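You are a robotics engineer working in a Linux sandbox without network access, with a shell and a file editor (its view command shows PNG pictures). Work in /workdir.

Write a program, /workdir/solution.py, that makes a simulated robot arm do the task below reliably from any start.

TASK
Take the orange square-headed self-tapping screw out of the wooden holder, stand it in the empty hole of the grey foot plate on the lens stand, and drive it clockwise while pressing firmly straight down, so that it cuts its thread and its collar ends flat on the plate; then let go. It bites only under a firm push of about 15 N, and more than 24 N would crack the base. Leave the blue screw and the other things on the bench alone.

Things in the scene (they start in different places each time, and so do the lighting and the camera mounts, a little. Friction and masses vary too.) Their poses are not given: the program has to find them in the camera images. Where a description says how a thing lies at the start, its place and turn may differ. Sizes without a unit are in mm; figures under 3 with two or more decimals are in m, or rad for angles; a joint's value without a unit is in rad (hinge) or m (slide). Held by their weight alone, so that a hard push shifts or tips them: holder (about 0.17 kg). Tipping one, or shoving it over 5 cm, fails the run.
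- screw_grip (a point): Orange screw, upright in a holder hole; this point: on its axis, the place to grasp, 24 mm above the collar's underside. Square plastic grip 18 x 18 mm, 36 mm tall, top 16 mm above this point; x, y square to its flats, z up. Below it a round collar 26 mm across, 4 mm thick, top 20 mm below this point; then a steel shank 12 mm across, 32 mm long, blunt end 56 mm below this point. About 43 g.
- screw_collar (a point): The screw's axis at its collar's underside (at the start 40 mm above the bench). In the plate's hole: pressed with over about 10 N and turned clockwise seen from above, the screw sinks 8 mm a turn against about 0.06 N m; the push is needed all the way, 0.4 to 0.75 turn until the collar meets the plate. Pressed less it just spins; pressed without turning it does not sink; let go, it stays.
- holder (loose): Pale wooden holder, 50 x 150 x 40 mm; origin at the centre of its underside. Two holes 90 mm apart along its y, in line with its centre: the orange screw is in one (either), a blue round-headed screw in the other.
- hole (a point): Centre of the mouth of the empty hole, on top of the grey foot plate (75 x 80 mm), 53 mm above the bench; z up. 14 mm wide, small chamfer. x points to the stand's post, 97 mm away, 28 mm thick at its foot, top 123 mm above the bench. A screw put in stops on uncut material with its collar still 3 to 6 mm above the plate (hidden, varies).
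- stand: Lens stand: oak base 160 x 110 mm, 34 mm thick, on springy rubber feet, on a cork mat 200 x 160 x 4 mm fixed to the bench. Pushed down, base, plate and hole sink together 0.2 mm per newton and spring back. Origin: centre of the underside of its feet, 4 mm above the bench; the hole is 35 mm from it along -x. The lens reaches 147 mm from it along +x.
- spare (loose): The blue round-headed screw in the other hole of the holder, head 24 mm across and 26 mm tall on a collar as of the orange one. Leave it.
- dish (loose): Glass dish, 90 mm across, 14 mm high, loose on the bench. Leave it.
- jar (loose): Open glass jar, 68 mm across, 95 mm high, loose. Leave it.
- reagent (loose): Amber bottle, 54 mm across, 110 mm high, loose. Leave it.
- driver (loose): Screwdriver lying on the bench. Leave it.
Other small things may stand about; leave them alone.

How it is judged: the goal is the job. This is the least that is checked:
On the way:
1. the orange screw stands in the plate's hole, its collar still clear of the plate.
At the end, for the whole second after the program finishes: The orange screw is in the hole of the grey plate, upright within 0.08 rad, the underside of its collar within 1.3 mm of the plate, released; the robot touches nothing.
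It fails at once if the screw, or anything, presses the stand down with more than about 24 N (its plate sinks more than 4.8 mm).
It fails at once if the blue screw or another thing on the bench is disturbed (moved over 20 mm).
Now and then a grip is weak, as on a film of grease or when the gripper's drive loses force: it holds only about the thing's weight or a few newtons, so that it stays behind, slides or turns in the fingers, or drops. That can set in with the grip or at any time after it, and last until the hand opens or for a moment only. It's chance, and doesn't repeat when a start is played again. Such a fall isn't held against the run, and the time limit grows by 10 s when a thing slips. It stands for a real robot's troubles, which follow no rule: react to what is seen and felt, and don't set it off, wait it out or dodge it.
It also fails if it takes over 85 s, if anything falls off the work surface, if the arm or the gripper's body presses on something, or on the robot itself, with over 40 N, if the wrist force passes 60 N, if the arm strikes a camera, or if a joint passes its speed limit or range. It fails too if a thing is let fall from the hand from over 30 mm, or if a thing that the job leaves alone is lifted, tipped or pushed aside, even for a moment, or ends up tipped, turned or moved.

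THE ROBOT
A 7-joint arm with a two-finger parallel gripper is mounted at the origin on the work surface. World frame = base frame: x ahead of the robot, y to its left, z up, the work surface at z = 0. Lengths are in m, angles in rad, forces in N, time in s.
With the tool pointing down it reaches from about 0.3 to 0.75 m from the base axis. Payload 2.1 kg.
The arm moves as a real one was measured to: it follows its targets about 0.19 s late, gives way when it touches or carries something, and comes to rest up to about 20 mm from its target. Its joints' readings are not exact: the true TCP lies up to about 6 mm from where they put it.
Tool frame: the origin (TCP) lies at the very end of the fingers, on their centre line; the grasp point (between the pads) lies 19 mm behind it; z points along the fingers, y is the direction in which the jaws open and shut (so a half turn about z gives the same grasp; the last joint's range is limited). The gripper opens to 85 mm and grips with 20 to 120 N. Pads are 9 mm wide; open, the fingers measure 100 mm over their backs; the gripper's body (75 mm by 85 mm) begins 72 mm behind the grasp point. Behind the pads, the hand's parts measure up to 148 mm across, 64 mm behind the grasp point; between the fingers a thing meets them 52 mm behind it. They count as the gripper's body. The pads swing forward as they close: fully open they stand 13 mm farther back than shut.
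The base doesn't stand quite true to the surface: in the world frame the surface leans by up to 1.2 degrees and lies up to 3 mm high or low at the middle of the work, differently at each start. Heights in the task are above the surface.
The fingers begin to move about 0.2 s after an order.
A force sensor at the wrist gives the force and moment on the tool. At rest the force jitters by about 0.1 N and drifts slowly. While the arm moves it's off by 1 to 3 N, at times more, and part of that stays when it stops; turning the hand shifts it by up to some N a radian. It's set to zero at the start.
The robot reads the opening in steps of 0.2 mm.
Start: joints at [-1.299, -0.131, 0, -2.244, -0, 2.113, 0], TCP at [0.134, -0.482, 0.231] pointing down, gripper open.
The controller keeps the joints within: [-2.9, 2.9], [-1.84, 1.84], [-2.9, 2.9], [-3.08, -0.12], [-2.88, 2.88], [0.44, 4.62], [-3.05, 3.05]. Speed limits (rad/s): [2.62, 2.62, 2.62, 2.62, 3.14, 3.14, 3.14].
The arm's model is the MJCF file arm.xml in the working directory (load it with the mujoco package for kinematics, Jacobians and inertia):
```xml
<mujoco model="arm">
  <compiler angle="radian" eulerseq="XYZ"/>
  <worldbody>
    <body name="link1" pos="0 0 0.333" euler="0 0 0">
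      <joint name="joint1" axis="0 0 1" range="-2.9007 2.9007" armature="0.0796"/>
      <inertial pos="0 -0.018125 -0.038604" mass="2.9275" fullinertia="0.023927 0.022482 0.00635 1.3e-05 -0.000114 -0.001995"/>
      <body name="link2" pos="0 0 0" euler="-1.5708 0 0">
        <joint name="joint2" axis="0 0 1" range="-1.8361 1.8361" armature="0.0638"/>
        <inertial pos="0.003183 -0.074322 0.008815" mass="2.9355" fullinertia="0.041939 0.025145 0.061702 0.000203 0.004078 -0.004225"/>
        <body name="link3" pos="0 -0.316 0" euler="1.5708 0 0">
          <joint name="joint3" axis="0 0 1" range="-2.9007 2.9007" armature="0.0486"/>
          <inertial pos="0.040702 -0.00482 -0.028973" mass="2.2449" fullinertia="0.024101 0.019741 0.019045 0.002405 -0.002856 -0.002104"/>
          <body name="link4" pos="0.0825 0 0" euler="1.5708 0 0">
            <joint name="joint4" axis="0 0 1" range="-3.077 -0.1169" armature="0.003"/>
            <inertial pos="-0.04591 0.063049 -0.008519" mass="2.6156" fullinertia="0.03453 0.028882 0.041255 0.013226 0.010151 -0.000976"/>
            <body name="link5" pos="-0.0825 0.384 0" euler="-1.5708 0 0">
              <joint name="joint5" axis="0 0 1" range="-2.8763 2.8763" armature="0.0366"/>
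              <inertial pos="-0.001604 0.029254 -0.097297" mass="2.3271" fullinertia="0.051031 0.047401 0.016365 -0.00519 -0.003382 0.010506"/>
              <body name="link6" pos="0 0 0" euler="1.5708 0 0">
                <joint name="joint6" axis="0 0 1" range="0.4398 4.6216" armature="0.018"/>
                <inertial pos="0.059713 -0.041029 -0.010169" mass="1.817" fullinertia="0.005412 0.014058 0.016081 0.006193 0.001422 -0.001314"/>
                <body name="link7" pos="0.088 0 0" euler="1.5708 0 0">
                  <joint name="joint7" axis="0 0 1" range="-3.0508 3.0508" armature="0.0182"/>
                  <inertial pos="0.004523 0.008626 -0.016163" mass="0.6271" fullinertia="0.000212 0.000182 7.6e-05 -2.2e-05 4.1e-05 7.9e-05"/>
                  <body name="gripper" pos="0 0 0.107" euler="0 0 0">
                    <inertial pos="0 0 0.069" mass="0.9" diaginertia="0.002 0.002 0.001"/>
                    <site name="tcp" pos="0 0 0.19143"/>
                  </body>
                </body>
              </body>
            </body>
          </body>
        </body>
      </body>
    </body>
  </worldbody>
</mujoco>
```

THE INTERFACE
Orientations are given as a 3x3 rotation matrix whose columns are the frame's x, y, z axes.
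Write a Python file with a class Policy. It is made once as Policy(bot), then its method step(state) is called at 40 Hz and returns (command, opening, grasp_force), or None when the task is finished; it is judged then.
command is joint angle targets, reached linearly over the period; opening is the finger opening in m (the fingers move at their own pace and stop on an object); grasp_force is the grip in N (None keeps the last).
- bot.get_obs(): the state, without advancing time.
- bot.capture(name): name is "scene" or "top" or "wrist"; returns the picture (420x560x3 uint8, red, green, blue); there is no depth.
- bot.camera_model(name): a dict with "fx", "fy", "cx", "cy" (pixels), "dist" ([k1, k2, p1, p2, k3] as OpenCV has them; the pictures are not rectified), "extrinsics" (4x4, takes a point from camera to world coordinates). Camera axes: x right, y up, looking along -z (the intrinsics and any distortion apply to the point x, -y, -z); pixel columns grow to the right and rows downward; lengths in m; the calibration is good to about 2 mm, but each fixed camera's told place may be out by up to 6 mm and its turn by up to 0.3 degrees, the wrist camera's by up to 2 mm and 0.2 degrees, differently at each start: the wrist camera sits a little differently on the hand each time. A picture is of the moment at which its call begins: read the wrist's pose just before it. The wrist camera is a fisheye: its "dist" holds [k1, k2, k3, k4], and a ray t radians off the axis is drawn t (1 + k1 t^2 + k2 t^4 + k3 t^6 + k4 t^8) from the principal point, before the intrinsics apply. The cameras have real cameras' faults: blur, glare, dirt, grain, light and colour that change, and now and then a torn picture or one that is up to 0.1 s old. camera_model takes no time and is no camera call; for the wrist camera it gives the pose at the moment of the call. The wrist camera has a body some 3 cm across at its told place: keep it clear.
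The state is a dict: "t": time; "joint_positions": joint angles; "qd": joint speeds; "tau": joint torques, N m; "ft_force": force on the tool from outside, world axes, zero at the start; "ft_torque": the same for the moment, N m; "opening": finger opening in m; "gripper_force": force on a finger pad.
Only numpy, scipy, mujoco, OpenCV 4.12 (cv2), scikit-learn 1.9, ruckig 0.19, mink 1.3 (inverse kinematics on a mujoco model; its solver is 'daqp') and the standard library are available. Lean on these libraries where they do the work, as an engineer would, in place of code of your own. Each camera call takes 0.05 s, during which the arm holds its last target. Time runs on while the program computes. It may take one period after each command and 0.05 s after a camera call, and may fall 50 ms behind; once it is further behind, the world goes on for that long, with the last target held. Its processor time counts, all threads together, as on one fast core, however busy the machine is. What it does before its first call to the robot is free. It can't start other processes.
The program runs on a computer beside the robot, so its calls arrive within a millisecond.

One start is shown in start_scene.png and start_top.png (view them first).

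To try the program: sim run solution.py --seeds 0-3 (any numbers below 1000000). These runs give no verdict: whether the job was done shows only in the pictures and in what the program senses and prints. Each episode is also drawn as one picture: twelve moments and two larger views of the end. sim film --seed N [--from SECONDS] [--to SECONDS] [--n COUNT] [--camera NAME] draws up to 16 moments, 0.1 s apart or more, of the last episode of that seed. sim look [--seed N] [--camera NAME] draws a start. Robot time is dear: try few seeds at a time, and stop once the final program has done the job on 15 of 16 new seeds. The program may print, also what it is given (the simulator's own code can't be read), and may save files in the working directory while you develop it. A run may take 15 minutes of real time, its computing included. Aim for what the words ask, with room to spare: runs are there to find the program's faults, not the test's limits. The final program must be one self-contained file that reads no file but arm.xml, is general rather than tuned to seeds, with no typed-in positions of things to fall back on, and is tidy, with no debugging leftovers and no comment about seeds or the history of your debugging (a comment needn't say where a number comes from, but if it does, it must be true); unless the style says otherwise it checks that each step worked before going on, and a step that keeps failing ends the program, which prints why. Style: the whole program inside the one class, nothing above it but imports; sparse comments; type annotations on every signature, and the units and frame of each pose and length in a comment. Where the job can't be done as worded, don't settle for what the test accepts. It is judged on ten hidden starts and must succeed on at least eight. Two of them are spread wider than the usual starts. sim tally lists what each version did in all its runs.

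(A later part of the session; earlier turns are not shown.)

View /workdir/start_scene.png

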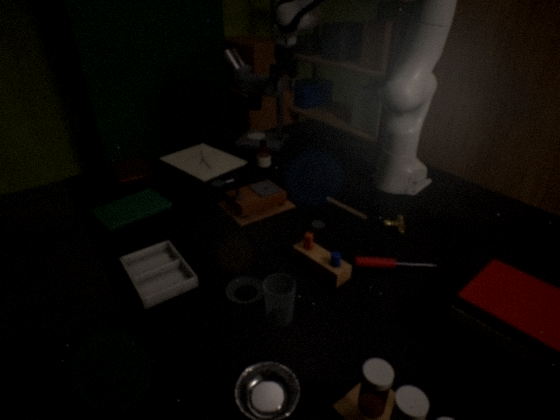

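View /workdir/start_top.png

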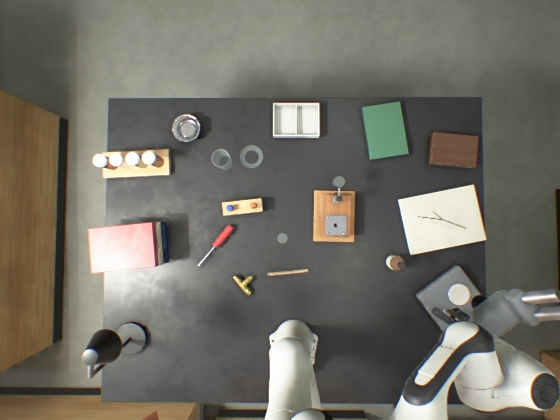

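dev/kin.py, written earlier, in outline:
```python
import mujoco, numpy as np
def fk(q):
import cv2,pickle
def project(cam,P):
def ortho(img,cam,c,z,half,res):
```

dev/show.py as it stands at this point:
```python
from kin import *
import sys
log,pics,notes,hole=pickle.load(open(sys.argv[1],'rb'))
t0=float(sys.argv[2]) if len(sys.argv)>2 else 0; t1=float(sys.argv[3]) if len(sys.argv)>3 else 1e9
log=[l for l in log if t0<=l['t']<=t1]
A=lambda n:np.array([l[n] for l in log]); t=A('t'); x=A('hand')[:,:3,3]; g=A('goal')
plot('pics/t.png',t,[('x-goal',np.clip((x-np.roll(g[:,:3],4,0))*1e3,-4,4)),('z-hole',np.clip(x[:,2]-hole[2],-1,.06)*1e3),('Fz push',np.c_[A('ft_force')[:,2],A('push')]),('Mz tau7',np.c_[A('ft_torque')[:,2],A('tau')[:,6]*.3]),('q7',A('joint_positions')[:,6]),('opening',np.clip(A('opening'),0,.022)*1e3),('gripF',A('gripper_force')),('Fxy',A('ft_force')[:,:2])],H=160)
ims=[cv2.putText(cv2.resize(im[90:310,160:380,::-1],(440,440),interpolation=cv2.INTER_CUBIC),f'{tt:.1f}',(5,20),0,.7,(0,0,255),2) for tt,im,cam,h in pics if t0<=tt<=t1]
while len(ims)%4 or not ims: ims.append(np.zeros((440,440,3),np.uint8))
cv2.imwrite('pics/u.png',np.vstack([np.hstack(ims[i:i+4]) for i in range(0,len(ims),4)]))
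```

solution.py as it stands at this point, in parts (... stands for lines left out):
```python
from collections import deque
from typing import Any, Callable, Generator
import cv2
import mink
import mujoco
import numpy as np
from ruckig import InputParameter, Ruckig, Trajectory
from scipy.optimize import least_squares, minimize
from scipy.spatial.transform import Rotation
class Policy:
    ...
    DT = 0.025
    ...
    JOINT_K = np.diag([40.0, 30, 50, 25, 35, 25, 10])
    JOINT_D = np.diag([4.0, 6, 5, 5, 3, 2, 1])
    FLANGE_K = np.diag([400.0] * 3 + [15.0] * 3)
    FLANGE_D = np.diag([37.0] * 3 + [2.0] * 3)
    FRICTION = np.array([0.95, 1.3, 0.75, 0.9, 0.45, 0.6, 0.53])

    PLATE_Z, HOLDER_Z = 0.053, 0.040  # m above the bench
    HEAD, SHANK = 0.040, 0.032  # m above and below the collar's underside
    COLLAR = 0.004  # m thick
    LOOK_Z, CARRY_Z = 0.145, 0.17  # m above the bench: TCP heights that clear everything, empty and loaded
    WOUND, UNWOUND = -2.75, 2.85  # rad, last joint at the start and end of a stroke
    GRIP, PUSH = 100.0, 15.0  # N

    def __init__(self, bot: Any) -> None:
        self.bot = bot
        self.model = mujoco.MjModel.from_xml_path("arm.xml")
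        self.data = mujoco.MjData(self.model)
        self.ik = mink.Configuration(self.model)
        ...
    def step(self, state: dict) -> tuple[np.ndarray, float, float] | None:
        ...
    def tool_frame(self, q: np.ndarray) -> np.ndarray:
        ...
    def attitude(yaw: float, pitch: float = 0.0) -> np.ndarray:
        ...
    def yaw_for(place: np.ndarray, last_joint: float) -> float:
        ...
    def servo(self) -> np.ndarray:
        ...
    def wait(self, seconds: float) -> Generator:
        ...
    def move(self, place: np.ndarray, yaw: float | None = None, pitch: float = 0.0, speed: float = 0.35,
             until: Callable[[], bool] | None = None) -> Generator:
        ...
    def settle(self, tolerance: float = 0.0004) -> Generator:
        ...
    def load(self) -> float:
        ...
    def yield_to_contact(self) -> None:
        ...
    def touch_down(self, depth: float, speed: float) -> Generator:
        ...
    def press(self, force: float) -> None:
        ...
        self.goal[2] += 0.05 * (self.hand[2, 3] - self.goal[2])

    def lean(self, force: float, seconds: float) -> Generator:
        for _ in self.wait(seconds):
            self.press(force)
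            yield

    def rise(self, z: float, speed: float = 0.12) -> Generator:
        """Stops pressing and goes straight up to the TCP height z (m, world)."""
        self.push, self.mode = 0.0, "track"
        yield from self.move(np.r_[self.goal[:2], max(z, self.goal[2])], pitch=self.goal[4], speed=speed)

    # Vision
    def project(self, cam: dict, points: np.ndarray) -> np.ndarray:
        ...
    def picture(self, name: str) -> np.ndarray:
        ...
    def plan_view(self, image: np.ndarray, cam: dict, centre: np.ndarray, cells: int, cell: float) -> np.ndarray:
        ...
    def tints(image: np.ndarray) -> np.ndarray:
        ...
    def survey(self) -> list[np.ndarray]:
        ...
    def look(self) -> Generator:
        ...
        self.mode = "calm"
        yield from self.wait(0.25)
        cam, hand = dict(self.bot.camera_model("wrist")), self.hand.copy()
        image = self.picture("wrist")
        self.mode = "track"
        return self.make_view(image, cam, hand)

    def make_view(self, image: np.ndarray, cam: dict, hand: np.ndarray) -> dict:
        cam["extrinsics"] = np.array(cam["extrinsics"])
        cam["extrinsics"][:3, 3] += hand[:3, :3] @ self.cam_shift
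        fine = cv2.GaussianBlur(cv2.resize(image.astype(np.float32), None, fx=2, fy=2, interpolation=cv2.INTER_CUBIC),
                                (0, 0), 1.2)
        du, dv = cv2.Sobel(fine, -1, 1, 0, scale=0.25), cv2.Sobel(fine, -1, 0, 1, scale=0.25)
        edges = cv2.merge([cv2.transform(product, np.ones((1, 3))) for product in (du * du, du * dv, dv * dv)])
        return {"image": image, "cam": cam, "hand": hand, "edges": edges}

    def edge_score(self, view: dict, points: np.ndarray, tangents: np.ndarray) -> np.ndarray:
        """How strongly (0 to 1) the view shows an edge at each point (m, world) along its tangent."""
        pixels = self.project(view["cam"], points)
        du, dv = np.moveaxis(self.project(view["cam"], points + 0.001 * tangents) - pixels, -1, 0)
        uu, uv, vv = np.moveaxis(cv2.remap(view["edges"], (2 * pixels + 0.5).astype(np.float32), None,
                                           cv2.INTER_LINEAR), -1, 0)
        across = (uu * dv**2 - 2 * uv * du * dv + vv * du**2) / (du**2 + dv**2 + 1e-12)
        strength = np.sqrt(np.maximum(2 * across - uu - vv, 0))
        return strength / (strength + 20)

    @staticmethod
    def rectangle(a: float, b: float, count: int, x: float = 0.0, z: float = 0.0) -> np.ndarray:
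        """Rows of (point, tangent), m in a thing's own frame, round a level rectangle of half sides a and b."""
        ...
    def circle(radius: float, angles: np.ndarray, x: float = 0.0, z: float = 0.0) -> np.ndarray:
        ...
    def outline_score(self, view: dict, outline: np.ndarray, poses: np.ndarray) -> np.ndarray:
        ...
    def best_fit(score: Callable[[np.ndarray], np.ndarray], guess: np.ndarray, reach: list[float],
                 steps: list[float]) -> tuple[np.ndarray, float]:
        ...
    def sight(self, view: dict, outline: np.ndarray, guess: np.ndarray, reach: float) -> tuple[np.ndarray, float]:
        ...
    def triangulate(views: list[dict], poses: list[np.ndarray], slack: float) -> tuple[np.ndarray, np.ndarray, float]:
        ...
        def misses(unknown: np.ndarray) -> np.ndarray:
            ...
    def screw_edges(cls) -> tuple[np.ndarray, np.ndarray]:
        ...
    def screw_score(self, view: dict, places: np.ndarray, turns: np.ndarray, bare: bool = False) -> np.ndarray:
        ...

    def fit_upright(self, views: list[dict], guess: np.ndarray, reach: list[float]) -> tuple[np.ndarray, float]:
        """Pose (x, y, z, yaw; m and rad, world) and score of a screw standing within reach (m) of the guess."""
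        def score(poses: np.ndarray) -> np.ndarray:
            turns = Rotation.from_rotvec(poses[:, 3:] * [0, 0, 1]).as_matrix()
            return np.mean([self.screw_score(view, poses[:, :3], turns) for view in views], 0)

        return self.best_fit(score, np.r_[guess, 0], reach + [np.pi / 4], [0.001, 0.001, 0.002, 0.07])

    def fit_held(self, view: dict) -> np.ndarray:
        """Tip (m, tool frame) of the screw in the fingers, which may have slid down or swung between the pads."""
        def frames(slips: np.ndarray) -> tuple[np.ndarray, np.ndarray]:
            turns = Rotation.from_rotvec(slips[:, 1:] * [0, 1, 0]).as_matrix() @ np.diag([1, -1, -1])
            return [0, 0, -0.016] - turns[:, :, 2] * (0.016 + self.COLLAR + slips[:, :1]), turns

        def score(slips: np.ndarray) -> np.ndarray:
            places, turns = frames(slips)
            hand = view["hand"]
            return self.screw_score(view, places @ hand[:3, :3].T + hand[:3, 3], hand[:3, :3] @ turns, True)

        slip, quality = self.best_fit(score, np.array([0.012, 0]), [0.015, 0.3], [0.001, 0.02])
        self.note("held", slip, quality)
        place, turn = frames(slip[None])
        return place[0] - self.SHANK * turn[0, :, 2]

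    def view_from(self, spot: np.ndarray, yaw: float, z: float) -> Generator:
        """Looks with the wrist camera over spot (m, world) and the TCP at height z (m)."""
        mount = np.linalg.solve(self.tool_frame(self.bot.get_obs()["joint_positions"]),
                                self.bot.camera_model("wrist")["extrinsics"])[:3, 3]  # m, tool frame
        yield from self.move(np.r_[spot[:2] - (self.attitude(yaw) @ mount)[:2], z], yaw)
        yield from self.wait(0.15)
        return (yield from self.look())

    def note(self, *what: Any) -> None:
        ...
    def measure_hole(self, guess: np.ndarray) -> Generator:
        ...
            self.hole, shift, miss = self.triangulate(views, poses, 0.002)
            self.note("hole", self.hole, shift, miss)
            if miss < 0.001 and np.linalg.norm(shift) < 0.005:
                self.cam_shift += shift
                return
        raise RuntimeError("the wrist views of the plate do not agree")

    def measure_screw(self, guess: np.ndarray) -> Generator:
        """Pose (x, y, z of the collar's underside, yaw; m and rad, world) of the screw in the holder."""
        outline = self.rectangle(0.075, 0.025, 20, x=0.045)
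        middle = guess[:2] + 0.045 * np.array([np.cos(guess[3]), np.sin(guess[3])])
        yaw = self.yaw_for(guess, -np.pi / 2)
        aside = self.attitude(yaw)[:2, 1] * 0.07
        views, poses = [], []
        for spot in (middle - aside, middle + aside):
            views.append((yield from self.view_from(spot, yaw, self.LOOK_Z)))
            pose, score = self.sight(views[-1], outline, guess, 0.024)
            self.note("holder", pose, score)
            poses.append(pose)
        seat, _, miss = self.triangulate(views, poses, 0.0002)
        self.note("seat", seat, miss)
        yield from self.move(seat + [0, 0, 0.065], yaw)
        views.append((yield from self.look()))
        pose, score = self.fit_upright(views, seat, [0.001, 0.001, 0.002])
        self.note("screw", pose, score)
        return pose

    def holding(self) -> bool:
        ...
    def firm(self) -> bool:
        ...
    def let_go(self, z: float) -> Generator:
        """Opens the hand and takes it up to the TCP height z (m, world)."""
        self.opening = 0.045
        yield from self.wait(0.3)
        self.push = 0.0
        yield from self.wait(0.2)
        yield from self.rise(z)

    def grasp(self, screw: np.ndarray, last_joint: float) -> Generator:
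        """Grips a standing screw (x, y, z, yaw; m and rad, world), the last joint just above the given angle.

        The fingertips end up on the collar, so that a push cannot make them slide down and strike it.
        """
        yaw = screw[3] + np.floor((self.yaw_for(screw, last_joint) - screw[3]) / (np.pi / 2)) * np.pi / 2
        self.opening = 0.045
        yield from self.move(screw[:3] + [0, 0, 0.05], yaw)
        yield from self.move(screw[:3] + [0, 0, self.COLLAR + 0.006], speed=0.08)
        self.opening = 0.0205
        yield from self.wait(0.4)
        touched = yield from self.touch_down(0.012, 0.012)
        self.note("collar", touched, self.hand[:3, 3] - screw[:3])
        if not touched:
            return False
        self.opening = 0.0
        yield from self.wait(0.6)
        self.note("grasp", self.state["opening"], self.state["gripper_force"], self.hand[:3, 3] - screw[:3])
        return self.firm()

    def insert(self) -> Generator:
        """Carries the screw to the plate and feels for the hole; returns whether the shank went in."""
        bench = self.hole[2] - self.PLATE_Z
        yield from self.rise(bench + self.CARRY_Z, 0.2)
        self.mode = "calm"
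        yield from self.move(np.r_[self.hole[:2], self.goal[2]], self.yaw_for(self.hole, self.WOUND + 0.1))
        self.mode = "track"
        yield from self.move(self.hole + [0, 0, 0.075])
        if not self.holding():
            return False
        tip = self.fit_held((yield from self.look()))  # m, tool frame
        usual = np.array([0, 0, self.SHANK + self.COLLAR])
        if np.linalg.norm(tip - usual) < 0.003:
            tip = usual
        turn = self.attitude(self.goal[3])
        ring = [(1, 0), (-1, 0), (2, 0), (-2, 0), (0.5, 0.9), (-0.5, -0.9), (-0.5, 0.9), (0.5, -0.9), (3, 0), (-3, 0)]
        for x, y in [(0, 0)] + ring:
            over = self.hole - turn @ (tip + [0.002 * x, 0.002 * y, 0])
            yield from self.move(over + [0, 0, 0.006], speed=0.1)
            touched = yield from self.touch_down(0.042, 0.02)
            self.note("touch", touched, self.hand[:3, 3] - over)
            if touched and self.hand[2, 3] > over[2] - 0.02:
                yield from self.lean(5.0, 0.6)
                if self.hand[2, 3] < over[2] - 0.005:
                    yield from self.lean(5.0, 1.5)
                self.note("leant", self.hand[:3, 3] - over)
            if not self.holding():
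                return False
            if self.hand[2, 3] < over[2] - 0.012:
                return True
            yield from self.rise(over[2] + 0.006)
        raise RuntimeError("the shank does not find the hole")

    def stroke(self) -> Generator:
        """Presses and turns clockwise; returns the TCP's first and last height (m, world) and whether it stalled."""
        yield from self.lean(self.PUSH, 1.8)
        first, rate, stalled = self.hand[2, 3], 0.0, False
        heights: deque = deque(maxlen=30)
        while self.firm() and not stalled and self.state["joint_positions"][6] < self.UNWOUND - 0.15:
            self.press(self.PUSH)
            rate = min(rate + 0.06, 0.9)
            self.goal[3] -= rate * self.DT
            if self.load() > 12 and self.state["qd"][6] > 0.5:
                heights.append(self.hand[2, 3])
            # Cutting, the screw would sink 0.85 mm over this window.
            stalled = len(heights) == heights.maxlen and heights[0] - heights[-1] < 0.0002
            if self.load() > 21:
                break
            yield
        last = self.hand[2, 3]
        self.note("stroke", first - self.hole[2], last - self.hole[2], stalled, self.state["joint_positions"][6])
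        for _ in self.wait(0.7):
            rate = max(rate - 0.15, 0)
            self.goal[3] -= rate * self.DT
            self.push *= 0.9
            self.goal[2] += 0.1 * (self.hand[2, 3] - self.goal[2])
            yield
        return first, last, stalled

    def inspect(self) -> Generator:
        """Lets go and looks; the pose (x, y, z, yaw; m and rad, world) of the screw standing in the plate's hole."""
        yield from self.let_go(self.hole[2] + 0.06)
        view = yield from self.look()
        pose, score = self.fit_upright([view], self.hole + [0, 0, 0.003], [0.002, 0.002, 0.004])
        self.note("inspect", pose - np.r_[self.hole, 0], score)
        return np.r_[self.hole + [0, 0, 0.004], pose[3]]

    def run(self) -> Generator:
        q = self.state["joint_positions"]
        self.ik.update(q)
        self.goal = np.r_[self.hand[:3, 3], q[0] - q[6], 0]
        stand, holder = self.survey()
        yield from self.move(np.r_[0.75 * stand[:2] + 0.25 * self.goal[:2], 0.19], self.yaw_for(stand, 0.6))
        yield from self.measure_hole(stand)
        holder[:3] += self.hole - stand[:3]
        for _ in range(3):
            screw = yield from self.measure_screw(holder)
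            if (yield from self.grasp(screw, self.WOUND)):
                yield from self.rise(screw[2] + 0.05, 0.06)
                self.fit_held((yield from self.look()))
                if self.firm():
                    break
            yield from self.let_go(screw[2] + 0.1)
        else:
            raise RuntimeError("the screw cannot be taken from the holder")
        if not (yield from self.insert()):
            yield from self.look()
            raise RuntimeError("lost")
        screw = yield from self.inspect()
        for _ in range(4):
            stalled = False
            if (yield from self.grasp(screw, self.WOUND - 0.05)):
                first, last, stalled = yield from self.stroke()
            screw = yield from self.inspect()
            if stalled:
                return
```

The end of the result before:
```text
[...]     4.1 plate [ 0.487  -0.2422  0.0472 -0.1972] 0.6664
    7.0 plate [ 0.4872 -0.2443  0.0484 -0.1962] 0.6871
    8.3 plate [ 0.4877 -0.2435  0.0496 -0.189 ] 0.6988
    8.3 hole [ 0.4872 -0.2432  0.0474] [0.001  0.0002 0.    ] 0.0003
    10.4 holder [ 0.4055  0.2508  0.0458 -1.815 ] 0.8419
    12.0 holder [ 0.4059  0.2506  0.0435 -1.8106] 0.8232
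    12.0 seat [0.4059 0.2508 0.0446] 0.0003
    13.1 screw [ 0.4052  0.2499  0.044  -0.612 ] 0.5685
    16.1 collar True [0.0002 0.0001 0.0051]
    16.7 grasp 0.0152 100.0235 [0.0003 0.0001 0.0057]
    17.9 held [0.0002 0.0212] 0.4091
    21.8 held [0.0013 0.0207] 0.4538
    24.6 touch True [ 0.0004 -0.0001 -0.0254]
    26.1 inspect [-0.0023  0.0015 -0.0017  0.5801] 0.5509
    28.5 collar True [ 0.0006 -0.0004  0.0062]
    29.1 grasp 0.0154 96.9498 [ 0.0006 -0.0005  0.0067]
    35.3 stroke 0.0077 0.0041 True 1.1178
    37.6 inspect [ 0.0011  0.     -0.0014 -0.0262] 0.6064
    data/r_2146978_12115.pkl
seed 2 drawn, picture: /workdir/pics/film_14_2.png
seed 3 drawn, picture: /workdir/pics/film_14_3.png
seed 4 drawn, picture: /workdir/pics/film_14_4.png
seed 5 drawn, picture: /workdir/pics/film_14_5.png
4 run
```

```bash
cd /workdir; cat > dev/ov.py <<'E'
from kin import *
import sys,glob; sys.path.insert(0,'/workdir')
from solution import Policy
from scipy.spatial.transform import Rotation as Ro
p=Policy(None)
def crop(im,cam,place,R,S=7,h=25):
    c=p.project(cam,place+R[:,2]*.015).round().astype(int); o=cv2.resize(cv2.getRectSubPix(im,(2*h+1,2*h+1),tuple(map(float,c)))[...,::-1],None,fx=S,fy=S,interpolation=cv2.INTER_CUBIC)
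    pts=np.vstack([p.head_edges[:,:3],p.circle(.013,np.arange(24)*np.pi/12)[:,:3],p.circle(.006,np.arange(12)*np.pi/6,z=-.032)[:,:3]])@R.T+place
    for u in (p.project(cam,pts)-c+h+.5)*S-.5: cv2.circle(o,tuple(u.round().astype(int)),1,(0,255,0),-1)
    return o
if __name__=='__main__':
  rows=[]
  for f in sorted(glob.glob('data/r_*')):
    log,pics,notes,hole=pickle.load(open(f,'rb')); N={}
    for t,a in notes: N.setdefault(a[0],[]).append(a[1:])
    s=N['screw'][0][0]; r=[crop(pics[5][1],pics[5][2],N['seat'][0][0],Ro.from_euler('z',s[3]).as_matrix())]
    for i in (6,7):
        H=pics[i][3]; r.append(crop(pics[i][1],pics[i][2],H[:3,3]+H[:3,2]*.004,H[:3,:3]@np.diag([1,-1,-1])))
    for i,z in ((0,.004),(1,0)): r.append(crop(pics[8+i][1],pics[8+i][2],hole+[0,0,z],Ro.from_euler('z',N['inspect'][i][0][3]).as_matrix()))
    rows.append(np.hstack(r))
  cv2.imwrite('pics/t.png',np.vstack(rows))
E
python dev/ov.py; cp pics/t.png pics/t0.png; python dev/show.py data/r_2146983_12113.pkl 14 39
```

View /workdir/pics/t0.png

View /workdir/pics/t.png

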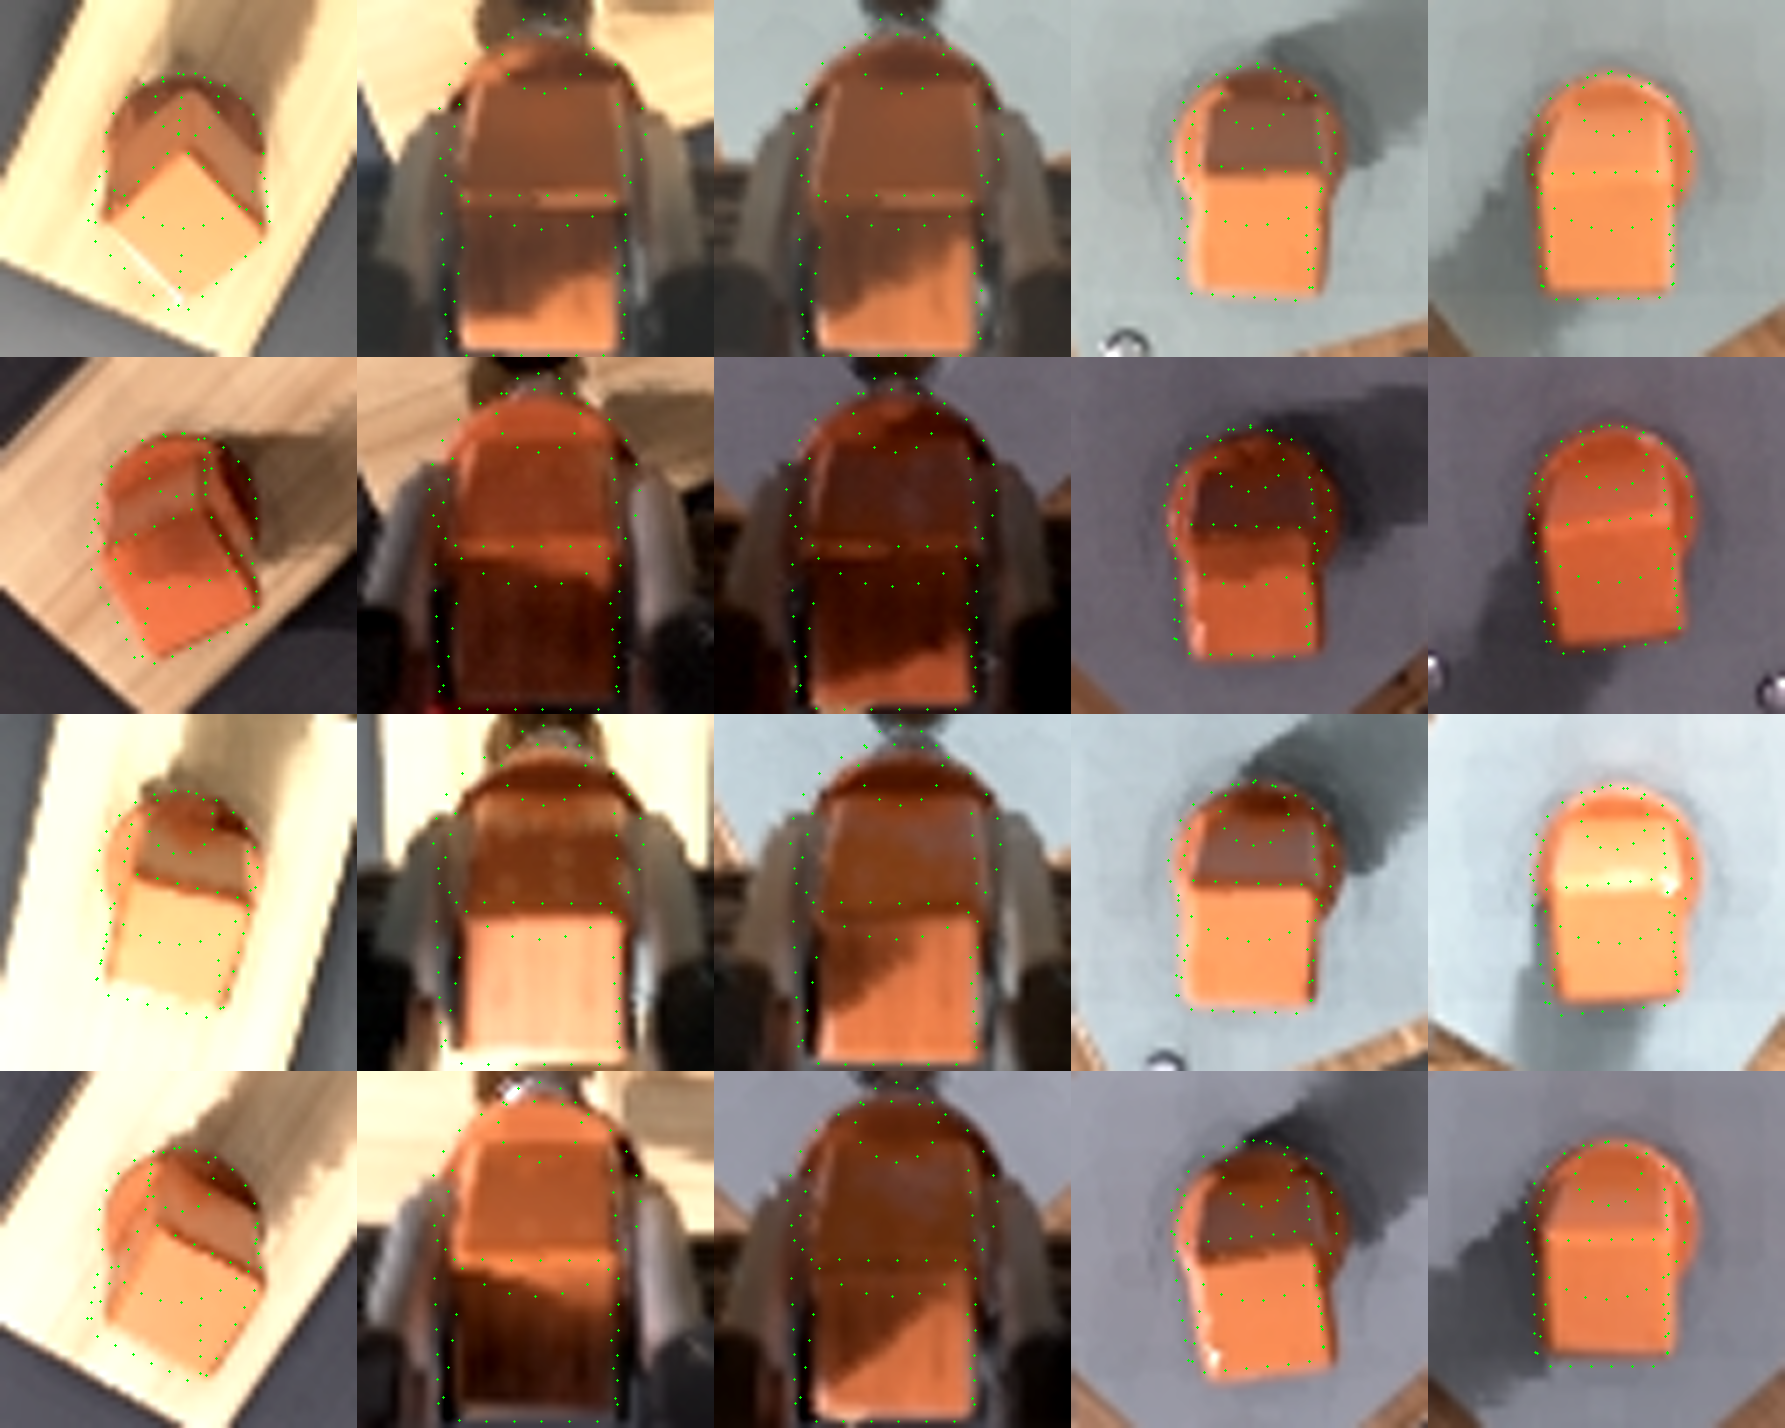

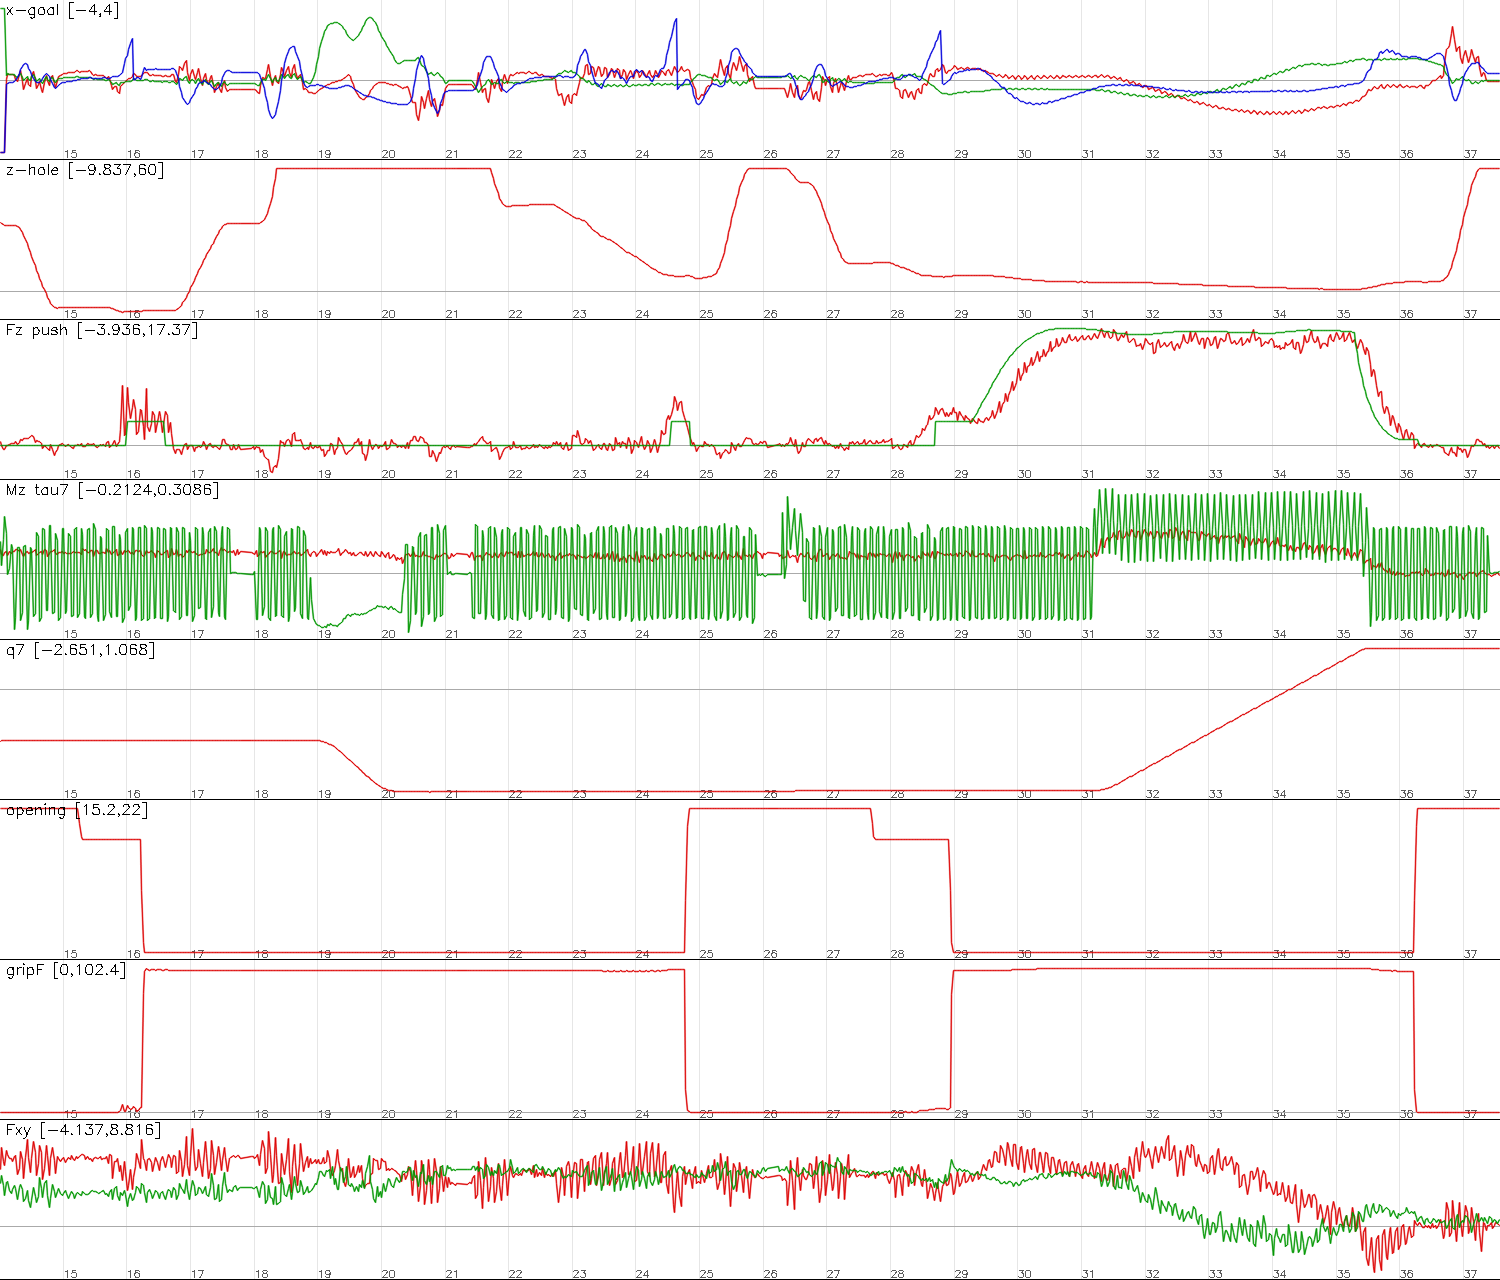

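```bash
cd /workdir; cat > dev/chroma.py <<'E'
from kin import *
import glob
from scipy.optimize import minimize
for f in sorted(glob.glob('data/r_*')+glob.glob('old/r_*')):
    log,pics,notes,hole=pickle.load(open(f,'rb')); r=[]
    for t,im,cam,h in pics[:6]:
        y=cv2.GaussianBlur(cv2.cvtColor(im[60:260,170:370].astype(np.float32),cv2.COLOR_RGB2YCrCb),(0,0),1.0)
        g=lambda a:np.hypot(cv2.Sobel(a,-1,1,0),cv2.Sobel(a,-1,0,1))
        L=g(y[...,0]); C=np.hypot(g(y[...,1]),g(y[...,2])); r.append(cv2.phaseCorrelate(L,C)[0])
        M=cv2.matchTemplate(C,L[3:-3,3:-3],cv2.TM_CCOEFF_NORMED); i,j=np.unravel_index(M.argmax(),M.shape); q=lambda a,b,c:.5*(a-c)/(a-2*b+c)
        r[-1]=(j-3+q(*M[i,j-1:j+2]),i-3+q(*M[i-1:i+2,j]))
    print(np.mean(r,0),np.std(r,0))
E
python dev/chroma.py
cat > dev/t2.py <<'E'
from kin import *
import sys,glob; sys.path.insert(0,'/workdir')
from solution import Policy
p=Policy(None); p.note=lambda *a:print('   ',*a)
def mk(im,cam,hand,mode):
    y=cv2.cvtColor(im.astype(np.float32),cv2.COLOR_RGB2YCrCb)
    if mode: y[...,1:]=cv2.warpAffine(y[...,1:].copy(),np.float32([[1,0,-SH],[0,1,0]]),y.shape[1::-1],borderMode=cv2.BORDER_REPLICATE)
    x=np.clip(cv2.cvtColor(y,cv2.COLOR_YCrCb2RGB),0,255)
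    return p.make_view(p.tints(x)*150 if mode==2 else x,dict(cam),hand)
SH=.5
for f in sorted(glob.glob('data/r_*')):
    log,pics,notes,hole=pickle.load(open(f,'rb')); N={}
    for t,a in notes: N.setdefault(a[0],[]).append(a[1:])
    for mode in (0,1,2):
        print(f,mode); V=[mk(*x[1:],mode) for x in pics]; seat=N['seat'][0][0]
        r,s=p.fit_upright(V[3:6],seat,[.001,.001,.002]); print('    up',r-np.r_[seat,0],s)
        p.fit_held(V[6]); p.fit_held(V[7])
        for v in V[8:]: r,s=p.fit_upright([v],hole+[0,0,.003],[.002,.002,.004]); print('    in',r-np.r_[hole,0],s)
E
python dev/t2.py
```

```text
[-0.0099  0.0581] [0.0874 0.0597]
[-0.0003  0.0013] [0.069  0.0498]
[0.0027 0.1538] [0.3157 0.2807]
[0.0119 0.0096] [0.188  0.0624]
[0.0893 0.0505] [0.1233 0.2276]
[0.0529 0.0572] [0.1349 0.0903]
data/r_2146961_12110.pkl 0
    up [-0.0004 -0.0007  0.0002 -0.4616] 0.5607735730422343
    held [-0.0001  0.0233] 0.5210064100895048
    held [-0.0003  0.0132] 0.5264956817085037
    in [-0.0019 -0.0008  0.0016 -0.7302] 0.589307390628167
    in [ 0.001  -0.0012 -0.0066  0.6131] 0.614278746848001
data/r_2146961_12110.pkl 1
    up [-0.0004 -0.0006  0.0002 -0.465 ] 0.5578853177773552
    held [0.0001 0.0271] 0.5206000851627566
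    held [-0.0005  0.0127] 0.5219710394771354
    in [-0.0017 -0.0001 -0.0003  0.7508] 0.5802530069903294
    in [ 0.0009 -0.0013 -0.007   0.5926] 0.6066280702133757
data/r_2146961_12110.pkl 2
    up [-0.0006 -0.0004 -0.0008 -0.5018] 0.45760454076327023
    held [0.0005 0.0079] 0.4591629667574876
    held [-0.0009  0.0369] 0.5199570981915277
    in [-0.0013 -0.0011  0.0023  0.7596] 0.5944655594809161
    in [-0.0008 -0.001  -0.0019  0.7031] 0.6190161098900651
data/r_2146978_12115.pkl 0
    up [-0.0008 -0.001  -0.0006 -0.612 ] 0.5685446829966144
    held [0.0002 0.0212] 0.40911843483457977
    held [0.0013 0.0207] 0.4538475191678212
    in [-0.0023  0.0015 -0.0017  0.5801] 0.5509057695477544
    in [ 0.0011  0.     -0.0014 -0.0262] 0.6064831970421255
data/r_2146978_12115.pkl 1
    up [-0.0002 -0.0001  0.     -0.5146] 0.5730105783179575
    held [0.0004 0.0163] 0.39452478681570596
    held [0.0013 0.0205] 0.4476965757588195
    in [-0.0008  0.001   0.0019  0.7487] 0.5448451149955253
    in [ 0.0006 -0.0027 -0.0109 -0.0166] 0.6120242554811927
data/r_2146978_12115.pkl 2
    up [-0.0006 -0.0012 -0.0006 -0.6663] 0.5920078782604395
    held [0.     0.0587] 0.5377458686208556
    held [-0.0016  0.0279] 0.5875493272942426
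    in [ 0.0002 -0.001   0.0072  0.7544] 0.67544715532643
    in [ 0.0001  0.0011  0.0019 -0.0346] 0.6622632242570804
data/r_2146983_12113.pkl 0
    up [-0.0003 -0.0004 -0.0028  0.0838] 0.5687363950833739
    held [ 0.0061 -0.1886] 0.530223358625584
    held [-0.0002  0.0078] 0.5347622791022177
    in [-0.0018  0.0005 -0.      0.7386] 0.6336406710534189
    in [0.0008 0.0019 0.0011 0.3035] 0.6170140059298088
data/r_2146983_12113.pkl 1
    up [-0.0002 -0.0005 -0.0025  0.0865] 0.5669435382169784
    held [ 0.0061 -0.1828] 0.5243975274451071
    held [-0.0002  0.0078] 0.5361524285641779
    in [-0.0021  0.0009 -0.0018  0.7272] 0.6198617674336273
    in [0.0004 0.0019 0.0014 0.2847] 0.6124204914993543
data/r_2146983_12113.pkl 2
    up [-0.0002 -0.0006 -0.0019  0.0418] 0.5320889819073716
    held [-0.0001  0.1206] 0.46392854260149946
    held [-0.003   0.0402] 0.5045846096490432
    in [-0.0012  0.0002 -0.0003  0.719 ] 0.6461256755974207
    in [0.0004 0.002  0.0023 0.2877] 0.6378999476107046
data/r_2147274_12112.pkl 0
    up [-0.0011 -0.0009 -0.0017  0.1258] 0.6290859598425326
    held [ 0.0061 -0.1118] 0.531298267544866
    held [ 0.0031 -0.1715] 0.5147077790503055
    in [-0.0021 -0.0008  0.0049 -0.5803] 0.6180494615263308
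    in [ 0.002   0.0002 -0.0097 -0.6879] 0.6340189769238445
data/r_2147274_12112.pkl 1
    up [-0.001  -0.0009 -0.0017  0.1206] 0.6249838807412506
    held [ 0.0062 -0.1102] 0.5329259250420397
    held [ 0.0032 -0.172 ] 0.5193826040736119
    in [-0.0021  0.0002  0.0023 -0.6363] 0.5957314110352323
    in [ 0.0025 -0.0002 -0.0106 -0.7167] 0.6314865288468415
data/r_2147274_12112.pkl 2
    up [-0.0009 -0.0008 -0.0019  0.1213] 0.5646552626966596
    held [0.004  0.0271] 0.555223079474945
    held [-0.0002  0.0241] 0.5800560722693137
    in [-0.0001 -0.0013  0.0092 -0.5165] 0.6430002750905929
    in [-0.0011  0.0012  0.0014 -0.7087] 0.6301110527062365
```

```bash
cd /workdir; python - <<'E'
s=open('solution.py').read()
def rep(a,b):
    global s
    assert a in s,a
    s=s.replace(a,b)
def between(a,b,new):
    global s
    i=s.index(a); j=s.index(b,i) if b else len(s); s=s[:i]+new+s[j:]
between("    def make_view","    def edge_score",'''    def make_view(self, image: np.ndarray, cam: dict, hand: np.ndarray) -> dict:
        cam["extrinsics"] = np.array(cam["extrinsics"])
        cam["extrinsics"][:3, 3] += hand[:3, :3] @ self.cam_shift
        return {"image": image, "cam": cam, "hand": hand, "edges": self.edge_map(image)}

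    @staticmethod
    def edge_map(image: np.ndarray) -> np.ndarray:
        """Structure tensor of a colour picture, at twice its size."""
        fine = cv2.resize(image.astype(np.float32), None, fx=2, fy=2, interpolation=cv2.INTER_CUBIC)
        fine = cv2.GaussianBlur(fine, (0, 0), 1.2)
        du, dv = cv2.Sobel(fine, -1, 1, 0, scale=0.25), cv2.Sobel(fine, -1, 0, 1, scale=0.25)
        return cv2.merge([cv2.transform(product, np.ones((1, 3))) for product in (du * du, du * dv, dv * dv)])

    def without_shadows(self, view: dict) -> dict:
        return {**view, "edges": self.edge_map(150 * self.tints(view["image"]))}

''')
between("    def fit_held","    def view_from",'''    def fit_swing(self, view: dict, slide: float) -> float:
        """Angle about tool y by which the held screw has swung, given that it slid down by slide (m)."""
        def score(swings: np.ndarray) -> np.ndarray:
            turns = hand[:3, :3] @ Rotation.from_rotvec(swings * [0, 1, 0]).as_matrix() @ np.diag([1, -1, -1])
            places = hand[:3, 3] - self.PIVOT * hand[:3, 2] - turns[:, :, 2] * (self.PIVOT + self.COLLAR + slide)
            return sum(self.screw_score(v, places, turns, True) for v in views) - 0.2 * abs(swings[:, 0])

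        hand, views = view["hand"], (view, self.without_shadows(view))
        return self.best_fit(score, np.zeros(1), [0.3], [0.02])[0][0]

''')
rep("    COLLAR = 0.004  # m thick\n","    COLLAR = 0.004  # m thick\n    PIVOT = 0.016  # m behind the TCP: middle of the pads' hold on the head\n    WIDE, LOOSE = 0.045, 0.0205  # m, openings: clear of the head, and close round it over the collar\n")
s=s.replace("self.opening = 0.045","self.opening = self.WIDE").replace("self.opening = 0.0205","self.opening = self.LOOSE")
rep('''        return self.best_fit(score, np.r_[guess, 0], reach + [np.pi / 4], [0.001, 0.001, 0.002, 0.07])''',
'''        return self.best_fit(score, np.r_[guess, 0], reach + [np.pi / 4], [0.001, 0.001, 0.002, 0.07])''')
rep('''    def rise(self''','''    def feel_height(self) -> Generator:
        """Leans lightly on the stand; the TCP's height (m, world) with the give of the stand's feet taken out."""
        yield from self.lean(4.0, 0.5)
        heights = []
        for _ in self.lean(4.0, 0.3):
            heights.append(self.hand[2, 3] + 0.0002 * self.load())
            yield
        return np.mean(heights)

    def rise(self''')
rep('''    def measure_screw(''','''    def touch_plate(self) -> Generator:
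        """Takes the plate's height with the fingertips, which also sets the wrist camera's height on the hand."""
        self.opening = self.LOOSE
        yield from self.move(np.r_[self.hole[:2], self.goal[2]])
        yield from self.move(self.hole + [0, 0, 0.008], speed=0.2)
        if not (yield from self.touch_down(0.016, 0.012)):
            raise RuntimeError("the plate is not where it was seen")
        height = yield from self.feel_height()
        self.note("datum", height - self.hole[2])
        self.cam_shift[2] += self.hole[2] - height
        self.hole[2] = height
        yield from self.rise(height - self.PLATE_Z + self.LOOK_Z, 0.25)
        self.opening = 0.085

    def measure_screw(''')
rep('''        self.note("screw", pose, score)
        return pose
''','''        self.note("screw", pose, score)
        return np.r_[(pose[:2] + seat[:2]) / 2, seat[2], pose[3]]
''')
between("        tip = self.fit_held(","    def stroke",'''        slide, swing = 0.0, 0.0  # m and rad, of the screw in the fingers
        ring = [(1, 0), (-1, 0), (0, 1), (0, -1), (2, 0), (-2, 0), (1, 1), (-1, -1), (1, -1), (-1, 1)]
        for attempt, offset in enumerate([(0, 0), (0, 0)] + ring):
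            turn = self.attitude(self.goal[3], swing)
            length = self.PIVOT + self.COLLAR + self.SHANK + slide
            over = self.hole + turn @ np.r_[0.0022 * np.array(offset), self.PIVOT] + [0, 0, length]
            yield from self.move(over + [0, 0, 0.005 if attempt else 0.025], pitch=swing, speed=0.1)
            touched = yield from self.touch_down(0.062, 0.022)
            self.note("touch", touched, self.hand[:3, 3] - over)
            if touched and self.hand[2, 3] > over[2] - 0.02:
                start = self.hand[2, 3]
                height = yield from self.feel_height()
                if height < start - 0.002:
                    yield from self.lean(5.0, 1.5)
                self.note("leant", self.hand[:3, 3] - over)
            if not self.holding():
                return False
            if self.hand[2, 3] < over[2] - 0.008:
                return True
            yield from self.rise(self.hand[2, 3] + 0.006)
            if attempt == 0:
                slide = max(height - over[2], 0)
                swing = self.fit_swing((yield from self.look()), slide)
                self.note("slipped", slide, swing)
        raise RuntimeError("the shank does not find the hole")

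''')
rep('''returns the TCP's first and last height (m, world) and whether it stalled."""''','''returns the gap (m) then felt between collar and plate."""''')
between("        for _ in self.wait(0.7):\n            rate","    def inspect",'''        for _ in self.wait(0.6):
            rate = max(rate - 0.15, 0)
            self.goal[3] -= rate * self.DT
            self.push += 0.15 * (4.0 - self.push)
            self.goal[2] += 0.1 * (self.hand[2, 3] - self.goal[2])
            yield
        self.opening = self.LOOSE
        gap = (yield from self.feel_height()) - self.hole[2] - self.COLLAR
        self.note("gap", gap)
        return gap

''')
rep('''                self.fit_held((yield from self.look()))
''','')
rep("        holder[:3] += self.hole","        yield from self.touch_plate()\n        holder[:3] += self.hole")
between("            stalled = False\n            if (yield",None,'''            gap = 1.0
            if (yield from self.grasp(screw, self.WOUND - 0.05)):
                self.note("before", (yield from self.feel_height()) - self.hole[2] - self.COLLAR)
                gap = yield from self.stroke()
            screw = yield from self.inspect()
            if gap < 0.0008:
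                return
''')
rep("        yield from self.move(self.hole + [0, 0, 0.075])\n","")
open('solution.py','w').write(s)
E
python - <<'E'
import sys; sys.path.insert(0,'/workdir/dev')
from kin import *
import glob
from solution import Policy
p=Policy(None)
print(p.attitude(.3,.2)@np.array([np.sin(.2),0,np.cos(.2)]), p.attitude(.3,-.2)@np.array([np.sin(.2),0,np.cos(.2)]))
for f in sorted(glob.glob('data/r_*')+glob.glob('old/r_*')):
    log,pics,notes,hole=pickle.load(open(f,'rb')); V=[p.make_view(im,dict(c),h) for t,im,c,h in pics]
    print([round(p.fit_swing(v,0 if 'data' in f else .007),3) for v in V[6:8]], 'empty',[round(p.fit_upright([v],hole+[0,0,.003],[.002,.002,.004])[1],2) for v in V[:3]])
E
```

```text
[ 0. -0. -1.] [ 0.372   0.1151 -0.9211]
[np.float64(0.017), np.float64(0.014)] empty [np.float64(0.29), np.float64(0.29), np.float64(0.43)]
[np.float64(0.027), np.float64(0.003)] empty [np.float64(0.34), np.float64(0.3), np.float64(0.26)]
[np.float64(0.115), np.float64(0.001)] empty [np.float64(0.31), np.float64(0.37), np.float64(0.55)]
[np.float64(-0.026), np.float64(0.007)] empty [np.float64(0.26), np.float64(0.32), np.float64(0.4)]
[np.float64(0.009), np.float64(-0.001)] empty [np.float64(0.26), np.float64(0.26), np.float64(0.3)]
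[np.float64(0.025), np.float64(0.0)] empty [np.float64(0.25), np.float64(0.24), np.float64(0.18)]
```

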